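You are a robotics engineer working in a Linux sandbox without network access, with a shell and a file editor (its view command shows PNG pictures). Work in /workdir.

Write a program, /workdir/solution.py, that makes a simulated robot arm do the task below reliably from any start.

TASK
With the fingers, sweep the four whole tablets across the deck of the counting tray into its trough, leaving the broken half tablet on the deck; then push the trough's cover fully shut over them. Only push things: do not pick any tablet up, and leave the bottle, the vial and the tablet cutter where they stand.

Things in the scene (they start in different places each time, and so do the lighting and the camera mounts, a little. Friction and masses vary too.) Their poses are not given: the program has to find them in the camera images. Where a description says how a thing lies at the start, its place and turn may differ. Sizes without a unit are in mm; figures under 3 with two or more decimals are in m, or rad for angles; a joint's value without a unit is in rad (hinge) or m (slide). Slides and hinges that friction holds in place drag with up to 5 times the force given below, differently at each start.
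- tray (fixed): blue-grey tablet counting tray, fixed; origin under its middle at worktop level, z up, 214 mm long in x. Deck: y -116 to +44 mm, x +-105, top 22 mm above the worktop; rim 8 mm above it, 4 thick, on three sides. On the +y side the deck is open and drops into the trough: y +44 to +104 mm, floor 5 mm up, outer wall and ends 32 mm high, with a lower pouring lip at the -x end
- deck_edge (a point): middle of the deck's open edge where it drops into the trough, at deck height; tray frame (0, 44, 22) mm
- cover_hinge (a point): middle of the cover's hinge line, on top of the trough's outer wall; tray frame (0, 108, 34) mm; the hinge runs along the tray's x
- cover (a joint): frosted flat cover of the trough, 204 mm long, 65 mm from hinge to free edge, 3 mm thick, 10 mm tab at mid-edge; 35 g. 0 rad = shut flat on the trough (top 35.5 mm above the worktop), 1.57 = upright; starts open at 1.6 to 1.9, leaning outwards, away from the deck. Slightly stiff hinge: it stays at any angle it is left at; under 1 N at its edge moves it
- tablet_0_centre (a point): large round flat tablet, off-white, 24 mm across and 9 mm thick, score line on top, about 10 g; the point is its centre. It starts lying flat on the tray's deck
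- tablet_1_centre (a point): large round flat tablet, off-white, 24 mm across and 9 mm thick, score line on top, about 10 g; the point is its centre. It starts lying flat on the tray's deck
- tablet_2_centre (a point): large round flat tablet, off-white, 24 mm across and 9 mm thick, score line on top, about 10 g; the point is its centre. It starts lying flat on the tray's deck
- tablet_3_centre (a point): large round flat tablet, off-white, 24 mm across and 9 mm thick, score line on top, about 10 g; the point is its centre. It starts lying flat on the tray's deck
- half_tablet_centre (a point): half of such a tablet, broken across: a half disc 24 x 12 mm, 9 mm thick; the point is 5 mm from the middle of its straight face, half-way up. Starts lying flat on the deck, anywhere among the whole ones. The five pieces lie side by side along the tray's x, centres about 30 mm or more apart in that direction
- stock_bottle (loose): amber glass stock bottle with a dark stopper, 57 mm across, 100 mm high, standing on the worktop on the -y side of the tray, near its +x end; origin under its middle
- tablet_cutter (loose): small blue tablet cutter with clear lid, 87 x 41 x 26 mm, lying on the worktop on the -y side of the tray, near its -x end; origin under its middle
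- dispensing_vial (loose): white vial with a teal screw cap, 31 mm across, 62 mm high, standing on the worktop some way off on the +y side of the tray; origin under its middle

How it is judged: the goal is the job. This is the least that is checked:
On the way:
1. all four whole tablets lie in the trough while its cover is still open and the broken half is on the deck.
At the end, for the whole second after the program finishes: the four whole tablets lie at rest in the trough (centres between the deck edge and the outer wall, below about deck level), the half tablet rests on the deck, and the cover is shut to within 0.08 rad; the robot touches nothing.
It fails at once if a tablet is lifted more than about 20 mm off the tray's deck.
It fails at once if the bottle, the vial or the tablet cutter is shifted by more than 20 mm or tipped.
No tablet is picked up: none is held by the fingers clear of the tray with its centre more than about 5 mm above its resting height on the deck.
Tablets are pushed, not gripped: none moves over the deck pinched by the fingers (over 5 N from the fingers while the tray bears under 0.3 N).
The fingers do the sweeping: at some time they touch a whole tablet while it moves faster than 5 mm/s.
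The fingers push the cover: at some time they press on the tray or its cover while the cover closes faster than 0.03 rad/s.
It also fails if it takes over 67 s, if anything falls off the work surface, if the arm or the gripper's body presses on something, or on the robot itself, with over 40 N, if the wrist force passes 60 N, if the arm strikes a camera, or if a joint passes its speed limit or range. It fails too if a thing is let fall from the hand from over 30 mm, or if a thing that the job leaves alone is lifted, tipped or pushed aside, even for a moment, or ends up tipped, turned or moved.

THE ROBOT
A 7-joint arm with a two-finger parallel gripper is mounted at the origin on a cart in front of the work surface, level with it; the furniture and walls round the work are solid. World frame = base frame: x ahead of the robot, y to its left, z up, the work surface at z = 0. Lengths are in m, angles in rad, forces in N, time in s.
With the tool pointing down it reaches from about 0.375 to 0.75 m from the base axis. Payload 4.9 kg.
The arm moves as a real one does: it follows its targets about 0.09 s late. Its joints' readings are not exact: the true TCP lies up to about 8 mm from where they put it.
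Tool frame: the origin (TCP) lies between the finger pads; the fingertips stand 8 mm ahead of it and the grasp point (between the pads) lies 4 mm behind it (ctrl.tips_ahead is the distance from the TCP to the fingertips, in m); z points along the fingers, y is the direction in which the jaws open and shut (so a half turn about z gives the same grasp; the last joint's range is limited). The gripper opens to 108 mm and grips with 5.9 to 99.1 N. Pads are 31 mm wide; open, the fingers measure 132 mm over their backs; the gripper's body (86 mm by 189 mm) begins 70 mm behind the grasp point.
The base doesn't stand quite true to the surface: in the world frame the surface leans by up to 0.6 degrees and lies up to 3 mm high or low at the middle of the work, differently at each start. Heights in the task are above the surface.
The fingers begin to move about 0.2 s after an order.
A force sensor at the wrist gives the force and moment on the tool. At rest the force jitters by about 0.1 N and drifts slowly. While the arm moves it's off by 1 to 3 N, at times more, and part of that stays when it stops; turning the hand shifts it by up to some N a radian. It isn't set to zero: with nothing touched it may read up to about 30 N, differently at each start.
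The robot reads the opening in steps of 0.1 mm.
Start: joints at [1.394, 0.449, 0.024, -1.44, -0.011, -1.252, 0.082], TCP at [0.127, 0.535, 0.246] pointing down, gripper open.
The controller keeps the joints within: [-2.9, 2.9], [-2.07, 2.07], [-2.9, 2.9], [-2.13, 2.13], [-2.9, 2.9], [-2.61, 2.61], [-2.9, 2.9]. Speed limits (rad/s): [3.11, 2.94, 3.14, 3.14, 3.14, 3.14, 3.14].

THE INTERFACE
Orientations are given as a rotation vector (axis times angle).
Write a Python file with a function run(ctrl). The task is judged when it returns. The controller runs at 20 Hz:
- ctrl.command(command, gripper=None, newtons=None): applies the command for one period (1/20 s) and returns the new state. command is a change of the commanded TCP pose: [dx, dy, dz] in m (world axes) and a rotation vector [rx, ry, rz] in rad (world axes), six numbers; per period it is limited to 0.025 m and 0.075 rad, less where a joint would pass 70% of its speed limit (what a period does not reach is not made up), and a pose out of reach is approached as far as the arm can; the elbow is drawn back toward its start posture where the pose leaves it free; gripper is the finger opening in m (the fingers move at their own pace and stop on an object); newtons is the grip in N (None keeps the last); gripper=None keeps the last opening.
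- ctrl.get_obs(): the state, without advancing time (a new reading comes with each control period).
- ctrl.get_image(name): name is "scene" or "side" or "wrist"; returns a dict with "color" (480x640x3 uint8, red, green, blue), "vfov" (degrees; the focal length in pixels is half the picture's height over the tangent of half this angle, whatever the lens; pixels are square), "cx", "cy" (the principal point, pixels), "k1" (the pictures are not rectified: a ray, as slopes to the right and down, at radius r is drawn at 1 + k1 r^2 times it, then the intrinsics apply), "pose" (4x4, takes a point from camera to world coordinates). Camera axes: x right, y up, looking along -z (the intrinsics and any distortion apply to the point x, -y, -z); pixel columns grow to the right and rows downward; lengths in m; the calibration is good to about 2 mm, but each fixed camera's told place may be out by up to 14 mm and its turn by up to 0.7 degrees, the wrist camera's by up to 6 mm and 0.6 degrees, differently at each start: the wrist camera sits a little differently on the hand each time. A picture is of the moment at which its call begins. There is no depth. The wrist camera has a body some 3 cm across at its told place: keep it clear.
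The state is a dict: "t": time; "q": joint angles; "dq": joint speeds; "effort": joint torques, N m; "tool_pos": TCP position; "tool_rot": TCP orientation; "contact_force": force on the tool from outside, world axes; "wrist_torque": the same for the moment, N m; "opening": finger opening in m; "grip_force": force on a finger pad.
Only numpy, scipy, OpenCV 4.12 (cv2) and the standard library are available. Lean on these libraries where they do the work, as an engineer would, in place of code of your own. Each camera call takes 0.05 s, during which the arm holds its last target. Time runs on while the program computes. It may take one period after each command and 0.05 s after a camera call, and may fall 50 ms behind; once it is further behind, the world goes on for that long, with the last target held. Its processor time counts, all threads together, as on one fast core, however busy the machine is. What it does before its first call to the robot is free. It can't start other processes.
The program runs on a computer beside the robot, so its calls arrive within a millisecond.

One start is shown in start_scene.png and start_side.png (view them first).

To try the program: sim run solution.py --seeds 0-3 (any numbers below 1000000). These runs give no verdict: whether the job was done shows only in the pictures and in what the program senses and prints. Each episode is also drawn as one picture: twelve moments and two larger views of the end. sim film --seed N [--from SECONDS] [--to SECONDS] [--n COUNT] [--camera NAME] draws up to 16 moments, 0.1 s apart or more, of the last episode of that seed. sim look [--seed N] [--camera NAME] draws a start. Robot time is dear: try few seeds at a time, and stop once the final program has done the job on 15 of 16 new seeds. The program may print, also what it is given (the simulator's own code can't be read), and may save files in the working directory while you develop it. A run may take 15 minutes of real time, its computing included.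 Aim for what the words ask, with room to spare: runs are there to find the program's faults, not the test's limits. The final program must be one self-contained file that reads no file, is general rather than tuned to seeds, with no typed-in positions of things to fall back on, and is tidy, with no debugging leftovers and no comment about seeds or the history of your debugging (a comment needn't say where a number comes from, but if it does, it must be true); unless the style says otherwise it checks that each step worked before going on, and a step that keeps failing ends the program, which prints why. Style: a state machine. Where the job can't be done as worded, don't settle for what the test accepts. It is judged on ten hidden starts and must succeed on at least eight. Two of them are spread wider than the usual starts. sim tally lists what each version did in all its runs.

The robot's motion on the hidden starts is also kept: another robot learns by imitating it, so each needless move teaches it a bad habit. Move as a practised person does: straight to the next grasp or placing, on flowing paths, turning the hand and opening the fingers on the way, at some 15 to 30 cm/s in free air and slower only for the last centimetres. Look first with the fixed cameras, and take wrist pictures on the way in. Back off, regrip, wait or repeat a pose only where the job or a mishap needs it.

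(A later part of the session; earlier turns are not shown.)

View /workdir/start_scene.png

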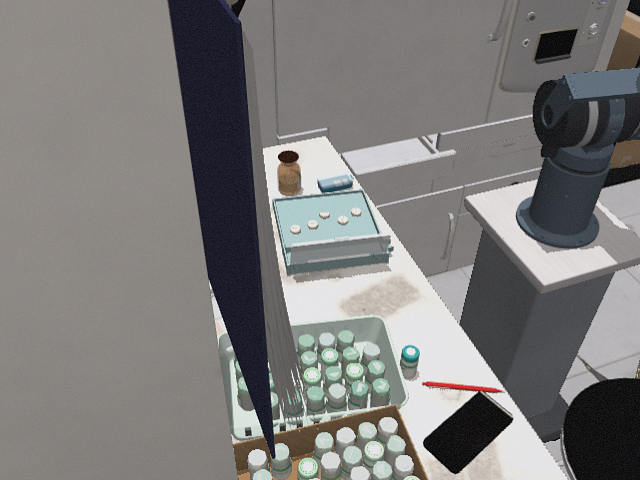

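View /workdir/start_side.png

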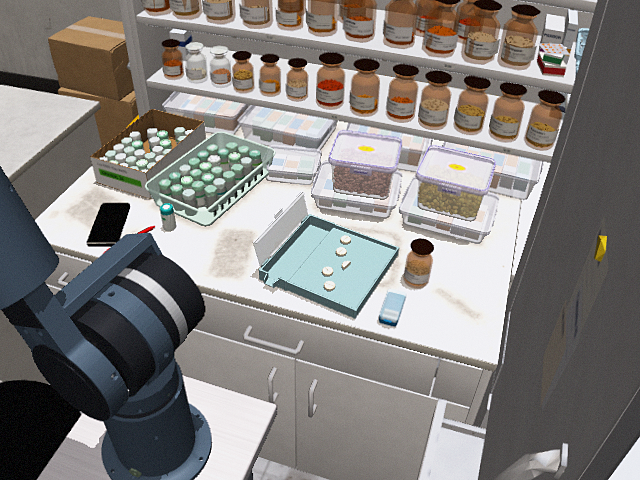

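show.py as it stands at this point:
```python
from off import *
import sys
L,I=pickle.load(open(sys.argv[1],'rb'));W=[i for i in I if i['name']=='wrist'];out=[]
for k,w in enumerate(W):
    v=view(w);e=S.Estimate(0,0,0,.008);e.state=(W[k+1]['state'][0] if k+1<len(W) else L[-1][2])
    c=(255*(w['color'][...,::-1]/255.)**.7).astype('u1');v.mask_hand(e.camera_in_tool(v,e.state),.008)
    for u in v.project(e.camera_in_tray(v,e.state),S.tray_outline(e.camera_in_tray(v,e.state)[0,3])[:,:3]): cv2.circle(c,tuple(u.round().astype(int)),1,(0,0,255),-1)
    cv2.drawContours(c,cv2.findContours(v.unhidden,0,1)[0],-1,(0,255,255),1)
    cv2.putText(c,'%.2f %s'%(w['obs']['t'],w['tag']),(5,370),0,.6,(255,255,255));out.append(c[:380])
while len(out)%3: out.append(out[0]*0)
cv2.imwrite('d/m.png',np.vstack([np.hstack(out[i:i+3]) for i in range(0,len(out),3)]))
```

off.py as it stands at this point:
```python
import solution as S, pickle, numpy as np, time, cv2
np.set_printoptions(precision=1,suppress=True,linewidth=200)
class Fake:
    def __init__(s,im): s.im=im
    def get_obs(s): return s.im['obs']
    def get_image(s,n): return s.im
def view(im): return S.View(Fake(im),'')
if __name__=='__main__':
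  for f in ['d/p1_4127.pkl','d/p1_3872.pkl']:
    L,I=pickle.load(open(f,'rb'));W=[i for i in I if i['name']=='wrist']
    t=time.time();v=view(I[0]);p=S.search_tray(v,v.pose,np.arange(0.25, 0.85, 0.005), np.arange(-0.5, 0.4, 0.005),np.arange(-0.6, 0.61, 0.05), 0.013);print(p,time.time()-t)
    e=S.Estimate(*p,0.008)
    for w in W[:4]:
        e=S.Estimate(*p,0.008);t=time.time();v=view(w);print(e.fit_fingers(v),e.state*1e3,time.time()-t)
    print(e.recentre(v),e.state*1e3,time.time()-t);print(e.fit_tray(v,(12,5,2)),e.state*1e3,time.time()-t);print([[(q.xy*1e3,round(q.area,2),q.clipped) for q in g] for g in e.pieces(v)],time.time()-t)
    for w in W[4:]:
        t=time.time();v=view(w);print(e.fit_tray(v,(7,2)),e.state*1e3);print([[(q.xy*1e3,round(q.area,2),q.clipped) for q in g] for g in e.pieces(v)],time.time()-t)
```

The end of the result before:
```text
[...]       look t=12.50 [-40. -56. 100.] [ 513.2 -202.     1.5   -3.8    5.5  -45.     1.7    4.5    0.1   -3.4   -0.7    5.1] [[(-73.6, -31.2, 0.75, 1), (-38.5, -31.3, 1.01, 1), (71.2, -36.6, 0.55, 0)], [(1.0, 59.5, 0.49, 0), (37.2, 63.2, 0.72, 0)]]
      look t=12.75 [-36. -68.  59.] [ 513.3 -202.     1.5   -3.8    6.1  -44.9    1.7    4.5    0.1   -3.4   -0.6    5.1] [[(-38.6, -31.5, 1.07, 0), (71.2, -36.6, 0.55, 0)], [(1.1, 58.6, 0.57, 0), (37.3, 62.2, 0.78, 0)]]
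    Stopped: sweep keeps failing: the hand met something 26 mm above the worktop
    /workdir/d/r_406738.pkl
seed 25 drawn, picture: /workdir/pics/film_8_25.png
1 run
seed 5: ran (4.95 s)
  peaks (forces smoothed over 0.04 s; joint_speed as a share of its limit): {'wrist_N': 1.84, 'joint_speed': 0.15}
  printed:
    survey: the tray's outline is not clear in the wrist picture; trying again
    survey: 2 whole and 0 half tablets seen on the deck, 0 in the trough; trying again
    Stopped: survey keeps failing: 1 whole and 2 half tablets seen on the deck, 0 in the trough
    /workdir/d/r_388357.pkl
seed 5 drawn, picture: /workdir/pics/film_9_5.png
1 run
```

```bash
cd /workdir; python3 show.py d/r_388357.pkl; cp d/m.png d/m2.png; python3 show.py d/r_406738.pkl; cat > tr.py <<'E'
from off import *
import sys
L,I=pickle.load(open(sys.argv[1],'rb'));F0=L[0][0]['contact_force'];a,b=map(float,sys.argv[2:4]);last=None
for o,s,st,tag in L:
    if a<=o['t']<=b:
        T=np.linalg.inv(S.rigid(st[:6]));p=S.apply(T,o['tool_pos']-[0,0,.008])*1e3
        print('%.2f'%o['t'],tag,p,S.apply(T,s[:3]-[0,0,.008])*1e3,o['contact_force']-F0,round(o['opening']*1e3),'' if last is None else round(np.linalg.norm(p-last[0])/(o['t']-last[1])));last=p,o['t']
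E
python3 tr.py d/r_406738.pkl 9.2 10.6;python3 tr.py d/r_406738.pkl 12.9 14.3
```

View /workdir/d/m.png

View /workdir/d/m2.png

```text
9.20 sweep [ -8.3 -34.   74.1] [ -3.  -36.5  61.8] [-0.2  0.1  0.2] 3 
9.25 sweep [ -5.1 -35.4  67.7] [ -1.7 -37.2  54.3] [0.6 0.2 0.2] 3 146
9.30 sweep [ -2.7 -36.5  60.6] [ -1.1 -37.5  48.3] [ 0.5 -0.  -0.9] 3 153
9.35 sweep [ -1.2 -37.1  53.6] [ -1.2 -37.5  43.9] [ 1.1  0.1 -0.8] 3 144
9.45 sweep [ -1.6 -37.1  43.9] [ -1.2 -37.5  39.8] [-0.1 -0.1 -0.6] 3 96
9.50 sweep [ -1.4 -37.3  41.8] [ -1.2 -37.5  36. ] [0.1 0.4 0.1] 3 44
9.55 sweep [ -0.8 -37.7  39.5] [ -1.2 -37.5  32.5] [ 0.   0.2 -0.4] 3 48
9.60 sweep [ -0.5 -37.7  36.5] [ -1.2 -36.3  29.7] [ 0.4 -0.2 -0.1] 3 60
9.65 sweep [ -0.7 -37.3  33.2] [ -1.2 -33.9  27.6] [ 0.  -0.6 -0.3] 3 67
9.70 sweep [ -1.2 -36.   30.2] [ -1.2 -30.2  26.2] [-0.1 -0.7 -0.2] 3 67
9.75 sweep [ -1.6 -33.5  27.8] [ -1.2 -25.3  25.5] [-0.1 -1.2 -1. ] 3 70
9.80 sweep [ -1.8 -29.4  26.2] [ -1.2 -19.3  25.5] [ 0.2 -0.9 -0.2] 3 88
9.85 sweep [ -1.8 -23.9  25.2] [ -1.2 -13.2  25.5] [-0.1 -0.5 -0.9] 3 112
9.90 sweep [ -1.7 -17.5  24.9] [-1.2 -7.1 25.5] [ 0.1 -0.2 -0. ] 3 128
9.95 sweep [ -1.4 -10.9  25.2] [-1.2 -1.  25.5] [ 0.2 -0.2 -0.5] 3 131
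10.00 sweep [-1.1 -4.5 25.6] [-1.2  5.1 25.5] [0.5 0.  0. ] 3 128
10.05 sweep [-0.9  1.7 25.9] [-1.2 11.2 25.5] [0.  0.1 0.2] 3 125
10.10 sweep [-0.8  7.8 26. ] [-1.2 17.3 25.5] [0.  0.3 0.1] 3 122
10.15 sweep [-0.8 13.8 26.1] [-1.2 23.4 25.5] [ 0.7  0.3 -0.5] 3 120
10.20 sweep [-0.9 19.8 26.1] [-1.2 29.5 25.5] [ 0.7  0.  -0.9] 3 120
10.25 sweep [-1.  25.8 26. ] [-1.2 35.6 25.5] [ 0.   0.3 -0.1] 3 120
10.30 sweep [-1.  31.8 26. ] [-1.2 41.7 25.5] [ 0.5  0.3 -0.1] 3 120
10.35 sweep [-1.1 37.8 25.9] [-1.2 47.8 25.5] [0.8 0.2 0.3] 3 120
10.40 sweep [-0.8 43.3 26.2] [-1.2 52.7 25.5] [-0.1 -5.  12.7] 3 111
10.45 sweep [-0.2 47.7 27. ] [-0.8 43.3 28.2] [-0.3 -0.8 12.6] 3 90
10.50 sweep [-0.1 48.7 28.1] [-0.9 43.3 32.2] [0.7 1.  0.7] 3 29
10.55 survey [-1.1 47.  29.9] [-0.9 43.3 38.3] [ 0.2 -0.1 -1.5] 3 52
10.60 survey [-1.9 45.2 33.7] [-0.9 43.3 46.4] [-0.1 -0.8 -1.6] 3 85
12.90 sweep [-36.  -69.7  39.3] [-35.8 -69.5  32.5] [ 0.4 -0.2  0.5] 3 
12.95 sweep [-35.6 -69.7  36. ] [-35.8 -68.4  29.7] [ 0.1 -0.3 -0.2] 3 66
13.00 sweep [-35.6 -69.2  32.8] [-35.7 -66.   27.6] [ 0.5 -0.6 -0.5] 3 65
13.05 sweep [-35.8 -68.   30. ] [-35.7 -62.5  26.2] [-0.  -0.8 -0.3] 3 62
13.10 sweep [-36.  -65.3  27.8] [-35.6 -57.7  25.5] [-0.1 -0.9 -0.7] 3 69
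13.15 sweep [-36.  -61.1  26.2] [-35.6 -51.9  25.5] [ 0.6 -0.7 -0.6] 3 90
13.20 sweep [-36.  -55.7  25.3] [-35.6 -46.   25.5] [ 0.4  0.4 -0.2] 3 110
13.25 sweep [-36.  -49.8  25. ] [-35.6 -40.1  25.5] [ 0.5 -0.   0.1] 3 119
13.30 sweep [-35.8 -43.7  25.3] [-35.6 -34.2  25.5] [0.6 0.2 0.1] 3 123
13.35 sweep [-35.5 -37.6  25.7] [-35.6 -28.3  25.5] [ 0.3 -0.   0.3] 3 123
13.40 sweep [-35.3 -31.6  26. ] [-35.6 -22.4  25.5] [ 0.2 -0.5  0.6] 3 119
13.45 sweep [-35.2 -25.7  26.1] [-35.6 -16.5  25.5] [ 0.4 -0.1  0.3] 3 118
13.50 sweep [-35.2 -19.9  26.2] [-35.6 -10.6  25.5] [0.3 0.1 0.3] 3 116
13.55 sweep [-35.3 -14.1  26.1] [-35.6  -4.8  25.5] [-0.1 -0.4  0.1] 3 116
13.60 sweep [-35.4  -8.3  26. ] [-35.6   1.1  25.5] [-0.1 -0.1 -0.2] 3 116
13.65 sweep [-35.4  -2.5  26. ] [-35.6   7.   25.5] [-0.1 -0.1  0.2] 3 116
13.70 sweep [-35.5   3.3  25.9] [-35.6  12.9  25.5] [ 0.1 -0.1  0.1] 3 116
13.75 sweep [-35.5   9.1  25.9] [-35.6  18.8  25.5] [ 0.5  0.1 -0.3] 3 117
13.80 sweep [-35.5  15.   25.9] [-35.6  24.7  25.5] [ 0.2 -0.4 -0. ] 3 117
13.85 sweep [-35.5  20.8  25.9] [-35.6  30.6  25.5] [ 0.1 -0.1 -0.1] 3 116
13.90 sweep [-35.5  26.7  25.9] [-35.6  36.5  25.5] [ 0.  -0.4 -0.2] 3 117
13.95 sweep [-35.5  32.5  25.9] [-35.6  42.3  25.5] [ 0.3 -0.2 -0.1] 3 117
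14.00 sweep [-35.5  38.4  25.9] [-35.6  48.2  25.5] [-0.1 -0.9  0.4] 3 118
14.05 sweep [-35.2  43.7  26.2] [-35.6  52.9  25.5] [-0.6 -5.6 13.4] 3 106
14.10 sweep [-34.6  47.9  27. ] [-35.2  43.7  28.2] [-0.5 -1.1 13.6] 3 87
14.15 sweep [-34.6  48.8  28. ] [-35.3  43.6  32.2] [0.7 1.  0.4] 3 29
14.20 sweep [-35.5  47.2  29.9] [-35.3  43.6  38.3] [ 0.6  0.4 -1.3] 3 53
14.25 sweep [-36.3  45.5  33.7] [-35.3  43.6  46.5] [ 0.6  0.  -0.7] 3 84
14.30 sweep [-36.7  44.7  39.9] [-35.4  43.5  56.7] [ 0.8  0.3 -0.9] 3 126
```

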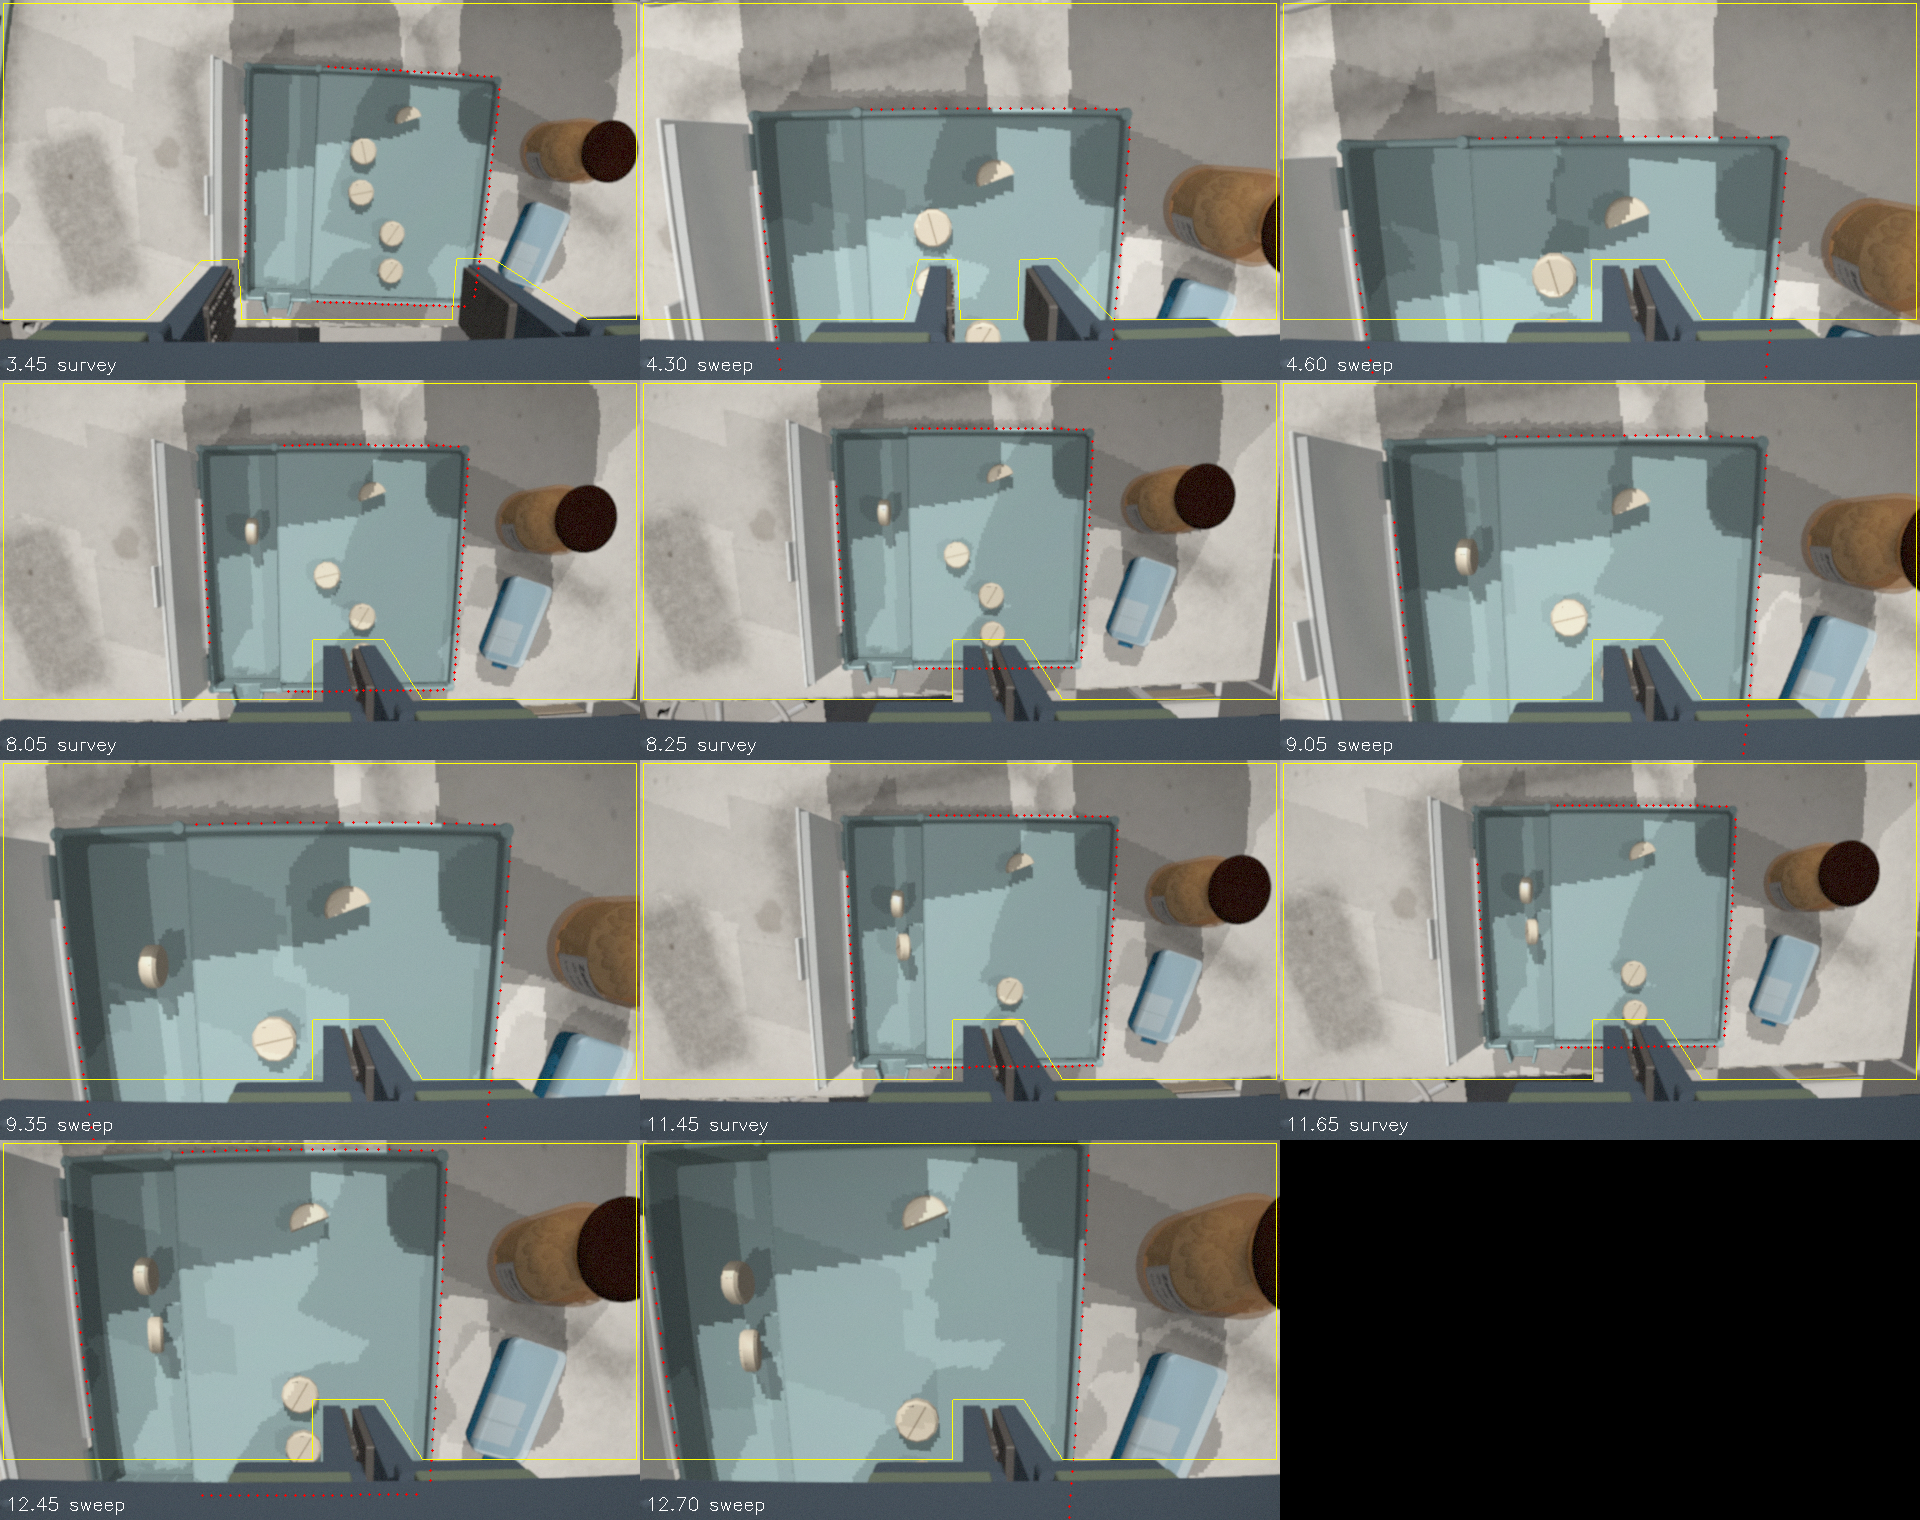

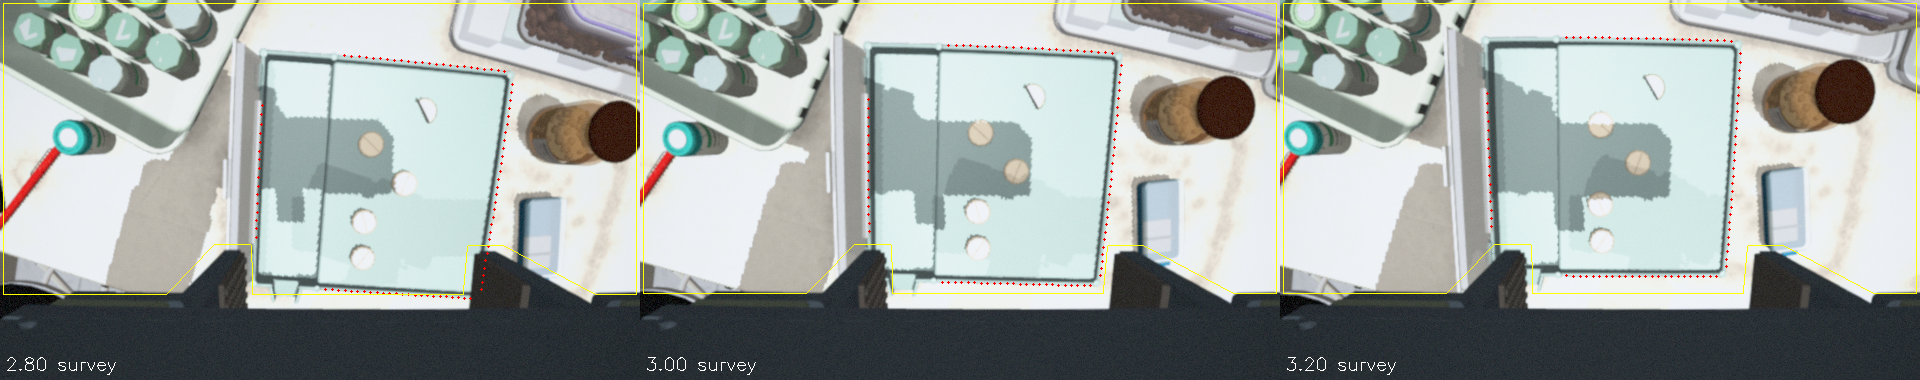

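```bash
cd /workdir; which gcc cc; cat > tip2d.py <<'E'
import numpy as np, itertools, sys
def simulate(mu,muf,path,T,dt=2.5e-5):
    n=len(mu);m=.01;I=m*42.75e-6;k=8000.;c=6.
    ch=.0012;a,b=.012,.0045
    V=np.array([[a,-b+ch],[a,b-ch],[a-ch,b],[-a+ch,b],[-a,b-ch],[-a,-b+ch],[-a+ch,-b],[a-ch,-b]]);V=V[:,0]+1j*V[:,1]
    E=np.roll(V,-1)-V;N=-1j*E/abs(E);D=(V*N.conj()).real
    f0=path(0.);p=f0.real+a+1e-5+.0265j;v=(path(1e-3)-f0).real/1e-3+0j;th=np.zeros(n);w=np.zeros(n);s=np.zeros((n,26));peak=np.zeros(n)
    M=np.c_[np.tile(mu[:,None],16),np.tile(muf[:,None],8),mu,muf]
    for i in range(int(T/dt)):
        f=path(i*dt);fv=(path(i*dt+1e-4)-f)/1e-4;R=np.exp(1j*th);r=R[:,None]*V;P=p[:,None]+r
        d1=np.maximum(.005-P.imag,P.real-.103);n1=np.where(P.real-.103>.005-P.imag,-1+0j,1j)
        x,z=.044-P.real,.022-P.imag;d2=np.minimum(x,z);n2=np.where(x<z,1+0j,1j)
        x,z=f.real[:,None]-P.real,P.imag-f.imag[:,None];d3=np.minimum(x,z);n3=np.where(x<z,1+0j,-1j)
        Q=np.c_[np.full(n,.044+.022j),f]-p[:,None];q=Q/R[:,None];dd=D-(q[...,None]*N.conj()).real;j=dd.argmin(-1);d4=dd.min(-1);n4=-N[j]*R[:,None]
        d=np.c_[d1,d2,d3,d4];nn=np.c_[n1,n2,n3,n4];rr=np.c_[r,r,r,Q]
        u=v[:,None]+1j*w[:,None]*rr;u[:,16:24]-=fv[:,None];u[:,25]-=fv;u=u*nn.conj()
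        fn=np.where(d>0,np.maximum(k*d-c*u.real,0),0);lim=M*fn
        s=np.clip(s-k*u.imag*dt,-lim,lim);ft=np.clip(s-c*u.imag,-lim,lim)
        F=(fn+1j*ft)*nn;peak=np.maximum(peak,np.where(d[:,25]>0,k*d[:,25],0)+(k*np.maximum(d[:,16:24],0)).sum(1))
        v=v+dt*(F.sum(1)/m-9.81j);w=w+dt*(rr.conj()*F).imag.sum(1)/I;p=p+dt*v;th=th+dt*w
    return p,np.degrees(th),peak
def table(rows,path_for,T):
    fr=[(.3,.3),(.3,1.),(.45,.6),(.45,1.),(.6,.6),(.6,1.),(.8,1.),(1.,1.2)]
    G=np.array([(*r,*f) for r in rows for f in fr]);p,th,pk=simulate(G[:,-2],G[:,-1],path_for(*G[:,:-2].T),T)
    print(' '*22,fr)
    for i,r in enumerate(rows):
        print('%-22s'%(r,),' | '.join('%4d %2d %s'%(-th[j],p[j].real*1e3,('%2dN'%pk[j]) if pk[j]>3 else '   ') for j in range(i*8,i*8+8)))
if __name__=='__main__':
    def pf(v,z,end):
        def path(t):
            y=.026+v*t; L=v*.12
            e=np.clip((y-(end/1e3-L))/(2*L),0,1); y=np.where(e>0,end/1e3-L*(1-e)**2,y)
            return y+1j*z/1e3
        return path
    table(list(itertools.product([.06,.12,.18,.24,.3],[24.5,26,28.7],[46,58,72])),pf,.9)
E
time python3 tip2d.py
```

```bash
cd /workdir; python3 -c "
from off import *
L,I=pickle.load(open('d/r_388357.pkl','rb'));W=[i for i in I if i['name']=='wrist']
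c=W[1]['color'];print([c[v-2:v+3,u-2:u+3].mean((0,1)).round().tolist() for u,v in [(440,100),(440,240),(337,212),(337,133),(350,160),(540,30),(130,200),(170,250)]],c[90:110,430:450].std((0,1)),c.max())
print(c[42:62,380]);v=view(W[1])
cv2.imwrite('d/m.png',np.hstack([cv2.resize(c[:320,200:520,::-1],None,fx=3,fy=3,interpolation=2),cv2.resize(cv2.applyColorMap(np.clip(128+v.tint*900,0,255).astype('u1'),2)[:320,200:520],None,fx=3,fy=3)]))
for n in range(5,45):
    c=cv2.imread('pics/look_%d.png'%n)[...,::-1];print(n-1,np.median(c[290:330,410:480],axis=(0,1)),end='; ')
"
```

View /workdir/d/m.png

```text
                       [(0.3, 0.3), (0.3, 1.0), (0.45, 0.6), (0.45, 1.0), (0.6, 0.6), (0.6, 1.0), (0.8, 1.0), (1.0, 1.2)]
(0.06, 24.5, 46)        179 73     |   44 54     |   70 53     |   54 55     |   69 54     |   45 54     |   45 54     |   56 53  6N
(0.06, 24.5, 58)        179 73     |    0 56     |  103 60     |   53 67     |  101 61     |   45 66     |   71 60 28N |  267 95 32N
(0.06, 24.5, 72)        179 73     |    0 56     |  179 74     |   53 81     |  179 74     |   45 80     |  107 67 49N |  274 95 32N
(0.06, 26, 46)          179 73     |   60 54     |   89 57     |   59 54     |   72 53     |   64 53  4N |   58 53     |   59 52  5N
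(0.06, 26, 58)          179 73     |   58 66     |  168 71     |   59 66     |  179 73     |  179 68 21N |   84 59 23N |   89 58 26N
(0.06, 26, 72)          179 73     |   58 80     |  179 73     |   59 80     |  179 73     |   90 98 21N |  120 66 31N |  124 65 30N
(0.06, 28.7, 46)        179 72     |  179 71     |  179 70     |   90 54     |  179 69     |  179 71     |   90 56     |   61 50  7N
(0.06, 28.7, 58)        179 72     |  179 71     |  179 70     |  107 58     |  179 69     |  179 71     |  179 71     |   96 54  7N
(0.06, 28.7, 72)        179 72     |  179 71     |  179 70     |  180 70     |  179 69     |  179 71     |  179 71     |  179 68  7N
(0.12, 24.5, 46)         44 54     |    0 56     |   53 55     |   46 54     |   53 55     |   45 54     |   43 54     |   55 54  3N
(0.12, 24.5, 58)          0 57     |    0 57     |    0 59     |    0 56     |   42 65     |    0 56     |   25 56     |   31 55    
(0.12, 24.5, 72)          0 57     |    0 57     |    0 63     |    0 56     |   43 79     |   35 79     |   25 56     |   89 68 42N
(0.12, 26, 46)           53 53     |   51 54     |   57 53     |   56 53     |   62 53  3N |   55 53     |   45 54     |   59 52  5N
(0.12, 26, 58)            0 60     |    0 56     |   43 64     |   42 64     |   81 59 22N |   66 59 16N |   40 55     |   89 59 26N
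(0.12, 26, 72)            0 62     |    0 56     |   43 78     |    0 61     |  117 67 30N |   99 66 35N |   40 55     |  124 66 31N
(0.12, 28.7, 46)        179 73     |  179 73     |  179 71     |  179 71     |  179 70     |  179 71     |   90 56     |   61 50  7N
(0.12, 28.7, 58)        179 74     |   85 57     |  179 73     |   84 57  3N |  179 72     |   82 56  3N |   81 57  4N |   95 54  7N
(0.12, 28.7, 72)        179 74     |  118 64  4N |  179 73     |  118 64  4N |  179 72     |  116 64  4N |  114 64  4N |  179 68  7N
(0.18, 24.5, 46)          0 56     |    0 57     |   48 54     |   44 54     |   48 54     |   43 54     |   40 55     |   55 55    
(0.18, 24.5, 58)          0 60     |    0 60     |    0 56     |    0 57     |    0 56     |    0 56     |    0 57     |    0 56    
(0.18, 24.5, 72)          0 60     |    0 62     |    0 57     |    0 59     |   37 79     |    0 57     |    0 57     |    0 56    
(0.18, 26, 46)           43 54     |   44 54     |   54 53     |   52 53     |   56 53     |   51 54     |   45 54     |   58 52  4N
(0.18, 26, 58)            0 58     |    0 59     |   34 55     |    0 56     |   38 55     |   29 56     |   26 56     |   83 59 22N
(0.18, 26, 72)            0 58     |    0 60     |    0 56     |    0 56     |   97 67 29N |    0 56     |   17 56     |  108 67 30N
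(0.18, 28.7, 46)        179 74     |   60 51     |  179 72     |   89 57     |  179 71     |   89 57     |   62 51     |   61 50  7N
(0.18, 28.7, 58)          0 56     |    0 56     |   50 54     |   43 54     |   53 53     |   43 54     |   43 54     |   95 54  7N
(0.18, 28.7, 72)          0 56     |    0 56     |   50 54     |   42 55     |  108 65  4N |   42 55     |   40 55     |  179 69  7N
(0.24, 24.5, 46)          0 56     |    0 57     |   43 54     |   38 55     |   44 54     |   39 55     |   37 55     |   46 54    
(0.24, 24.5, 58)          0 62     |    0 62     |    0 58     |    0 59     |    0 60     |    0 56     |    0 56     |    0 56    
(0.24, 24.5, 72)          0 65     |    0 66     |    0 62     |    0 65     |    0 58     |    0 64     |    0 63     |    0 60    
(0.24, 26, 46)            0 56     |    0 57     |   51 54     |   47 54     |   52 53     |   46 54     |   44 54     |   58 52  4N
(0.24, 26, 58)            0 61     |    0 61     |    0 57     |    0 57     |   30 55     |    0 56     |   16 56     |   74 60 17N
(0.24, 26, 72)            0 63     |    0 65     |    0 61     |    0 62     |    0 56     |    0 59     |    0 58     |   84 69 26N
(0.24, 28.7, 46)         57 52     |   52 53     |   90 58     |   58 52     |  179 73     |   58 52     |   58 52     |   61 50  7N
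(0.24, 28.7, 58)          0 58     |    0 59     |   42 55     |   34 55     |   46 54     |   37 55     |   36 55     |   93 54  6N
(0.24, 28.7, 72)          0 61     |    0 62     |    0 56     |    0 58     |   34 55     |    0 56     |   19 56     |  179 70  5N
(0.3, 24.5, 46)           0 57     |    0 58     |   40 55     |   33 55     |   40 55     |   35 55     |   34 55     |   45 54    
(0.3, 24.5, 58)           0 63     |    0 64     |    0 60     |    0 61     |    0 61     |    0 58     |    0 58     |    0 57    
(0.3, 24.5, 72)           0 69     |    0 70     |    0 66     |    0 67     |    0 62     |    0 65     |    0 65     |    0 62    
(0.3, 26, 46)             0 56     |    0 56     |   45 54     |   43 54     |   48 54     |   43 54     |   40 55     |   59 52  3N
(0.3, 26, 58)             0 63     |    0 63     |    0 58     |    0 59     |    0 56     |    0 56     |    0 56     |   68 61 13N
(0.3, 26, 72)             0 68     |    0 69     |    0 65     |    0 66     |    0 59     |    0 63     |    0 61     |    0 56    
(0.3, 28.7, 46)          43 54     |    0 56     |   57 52     |   53 53     |   59 52     |   55 53     |   54 53     |   61 50  7N
(0.3, 28.7, 58)           0 61     |    0 61     |    0 56     |    0 56     |   38 55     |   27 56     |   29 56     |   93 55  5N
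(0.3, 28.7, 72)           0 66     |    0 67     |    0 62     |    0 64     |    0 56     |    0 58     |    0 57     |  179 72  4N
which: no gcc in (/usr/local/sbin:/usr/local/bin:/usr/sbin:/usr/bin:/sbin:/bin)
which: no cc in (/usr/local/sbin:/usr/local/bin:/usr/sbin:/usr/bin:/sbin:/bin)

real	0m17.338s
user	0m15.661s
sys	0m1.826s
```

```text
[[202.0, 230.0, 228.0], [190.0, 221.0, 218.0], [235.0, 237.0, 239.0], [206.0, 191.0, 165.0], [116.0, 139.0, 137.0], [129.0, 130.0, 133.0], [170.0, 163.0, 152.0], [165.0, 159.0, 149.0]] [1.7 1.  1. ] 246
[[228 234 240]
 [231 235 242]
 [229 234 241]
 [229 234 242]
 [223 230 237]
 [206 220 228]
 [183 206 210]
 [174 207 205]
 [166 198 196]
 [128 155 153]
 [ 72  91  89]
 [ 45  55  57]
 [ 79  98  95]
 [150 180 178]
 [186 216 212]
 [206 231 229]
 [209 233 231]
 [209 233 231]
 [209 233 232]
 [208 234 232]]
4 [225. 226. 228.]; 5 [241. 241. 246.]; 6 [233. 231. 238.]; 7 [243. 242. 241.]; 8 [232. 235. 230.]; 9 [240. 236. 233.]; 10 [233. 227. 215.]; 11 [233. 229. 227.]; 12 [244. 243. 241.]; 13 [237. 234. 233.]; 14 [225. 215. 207.]; 15 [227. 227. 231.]; 16 [235. 234. 235.]; 17 [239. 230. 215.]; 18 [241. 236. 231.]; 19 [226. 221. 214.]; 20 [231. 228. 226.]; 21 [246. 245. 243.]; 22 [230. 231. 231.]; 23 [216.  203.5 187. ]; 24 [232. 232. 236.]; 25 [200. 198. 196.]; 26 [242. 240. 238.]; 27 [243. 241. 239.]; 28 [243. 242. 243.]; 29 [233. 228. 221.]; 30 [234. 232. 232.]; 31 [245. 242. 237.]; 32 [226. 226. 228.]; 33 [224. 222. 225.]; 34 [226. 225. 217.]; 35 [240. 234. 228.]; 36 [230. 232. 229.]; 37 [238. 234. 233.]; 38 [244. 243. 243.]; 39 [230. 231. 227.]; 40 [243. 240. 240.]; 41 [228. 224. 219.]; 42 [243. 242. 239.]; 43 [238. 238. 230.];
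```

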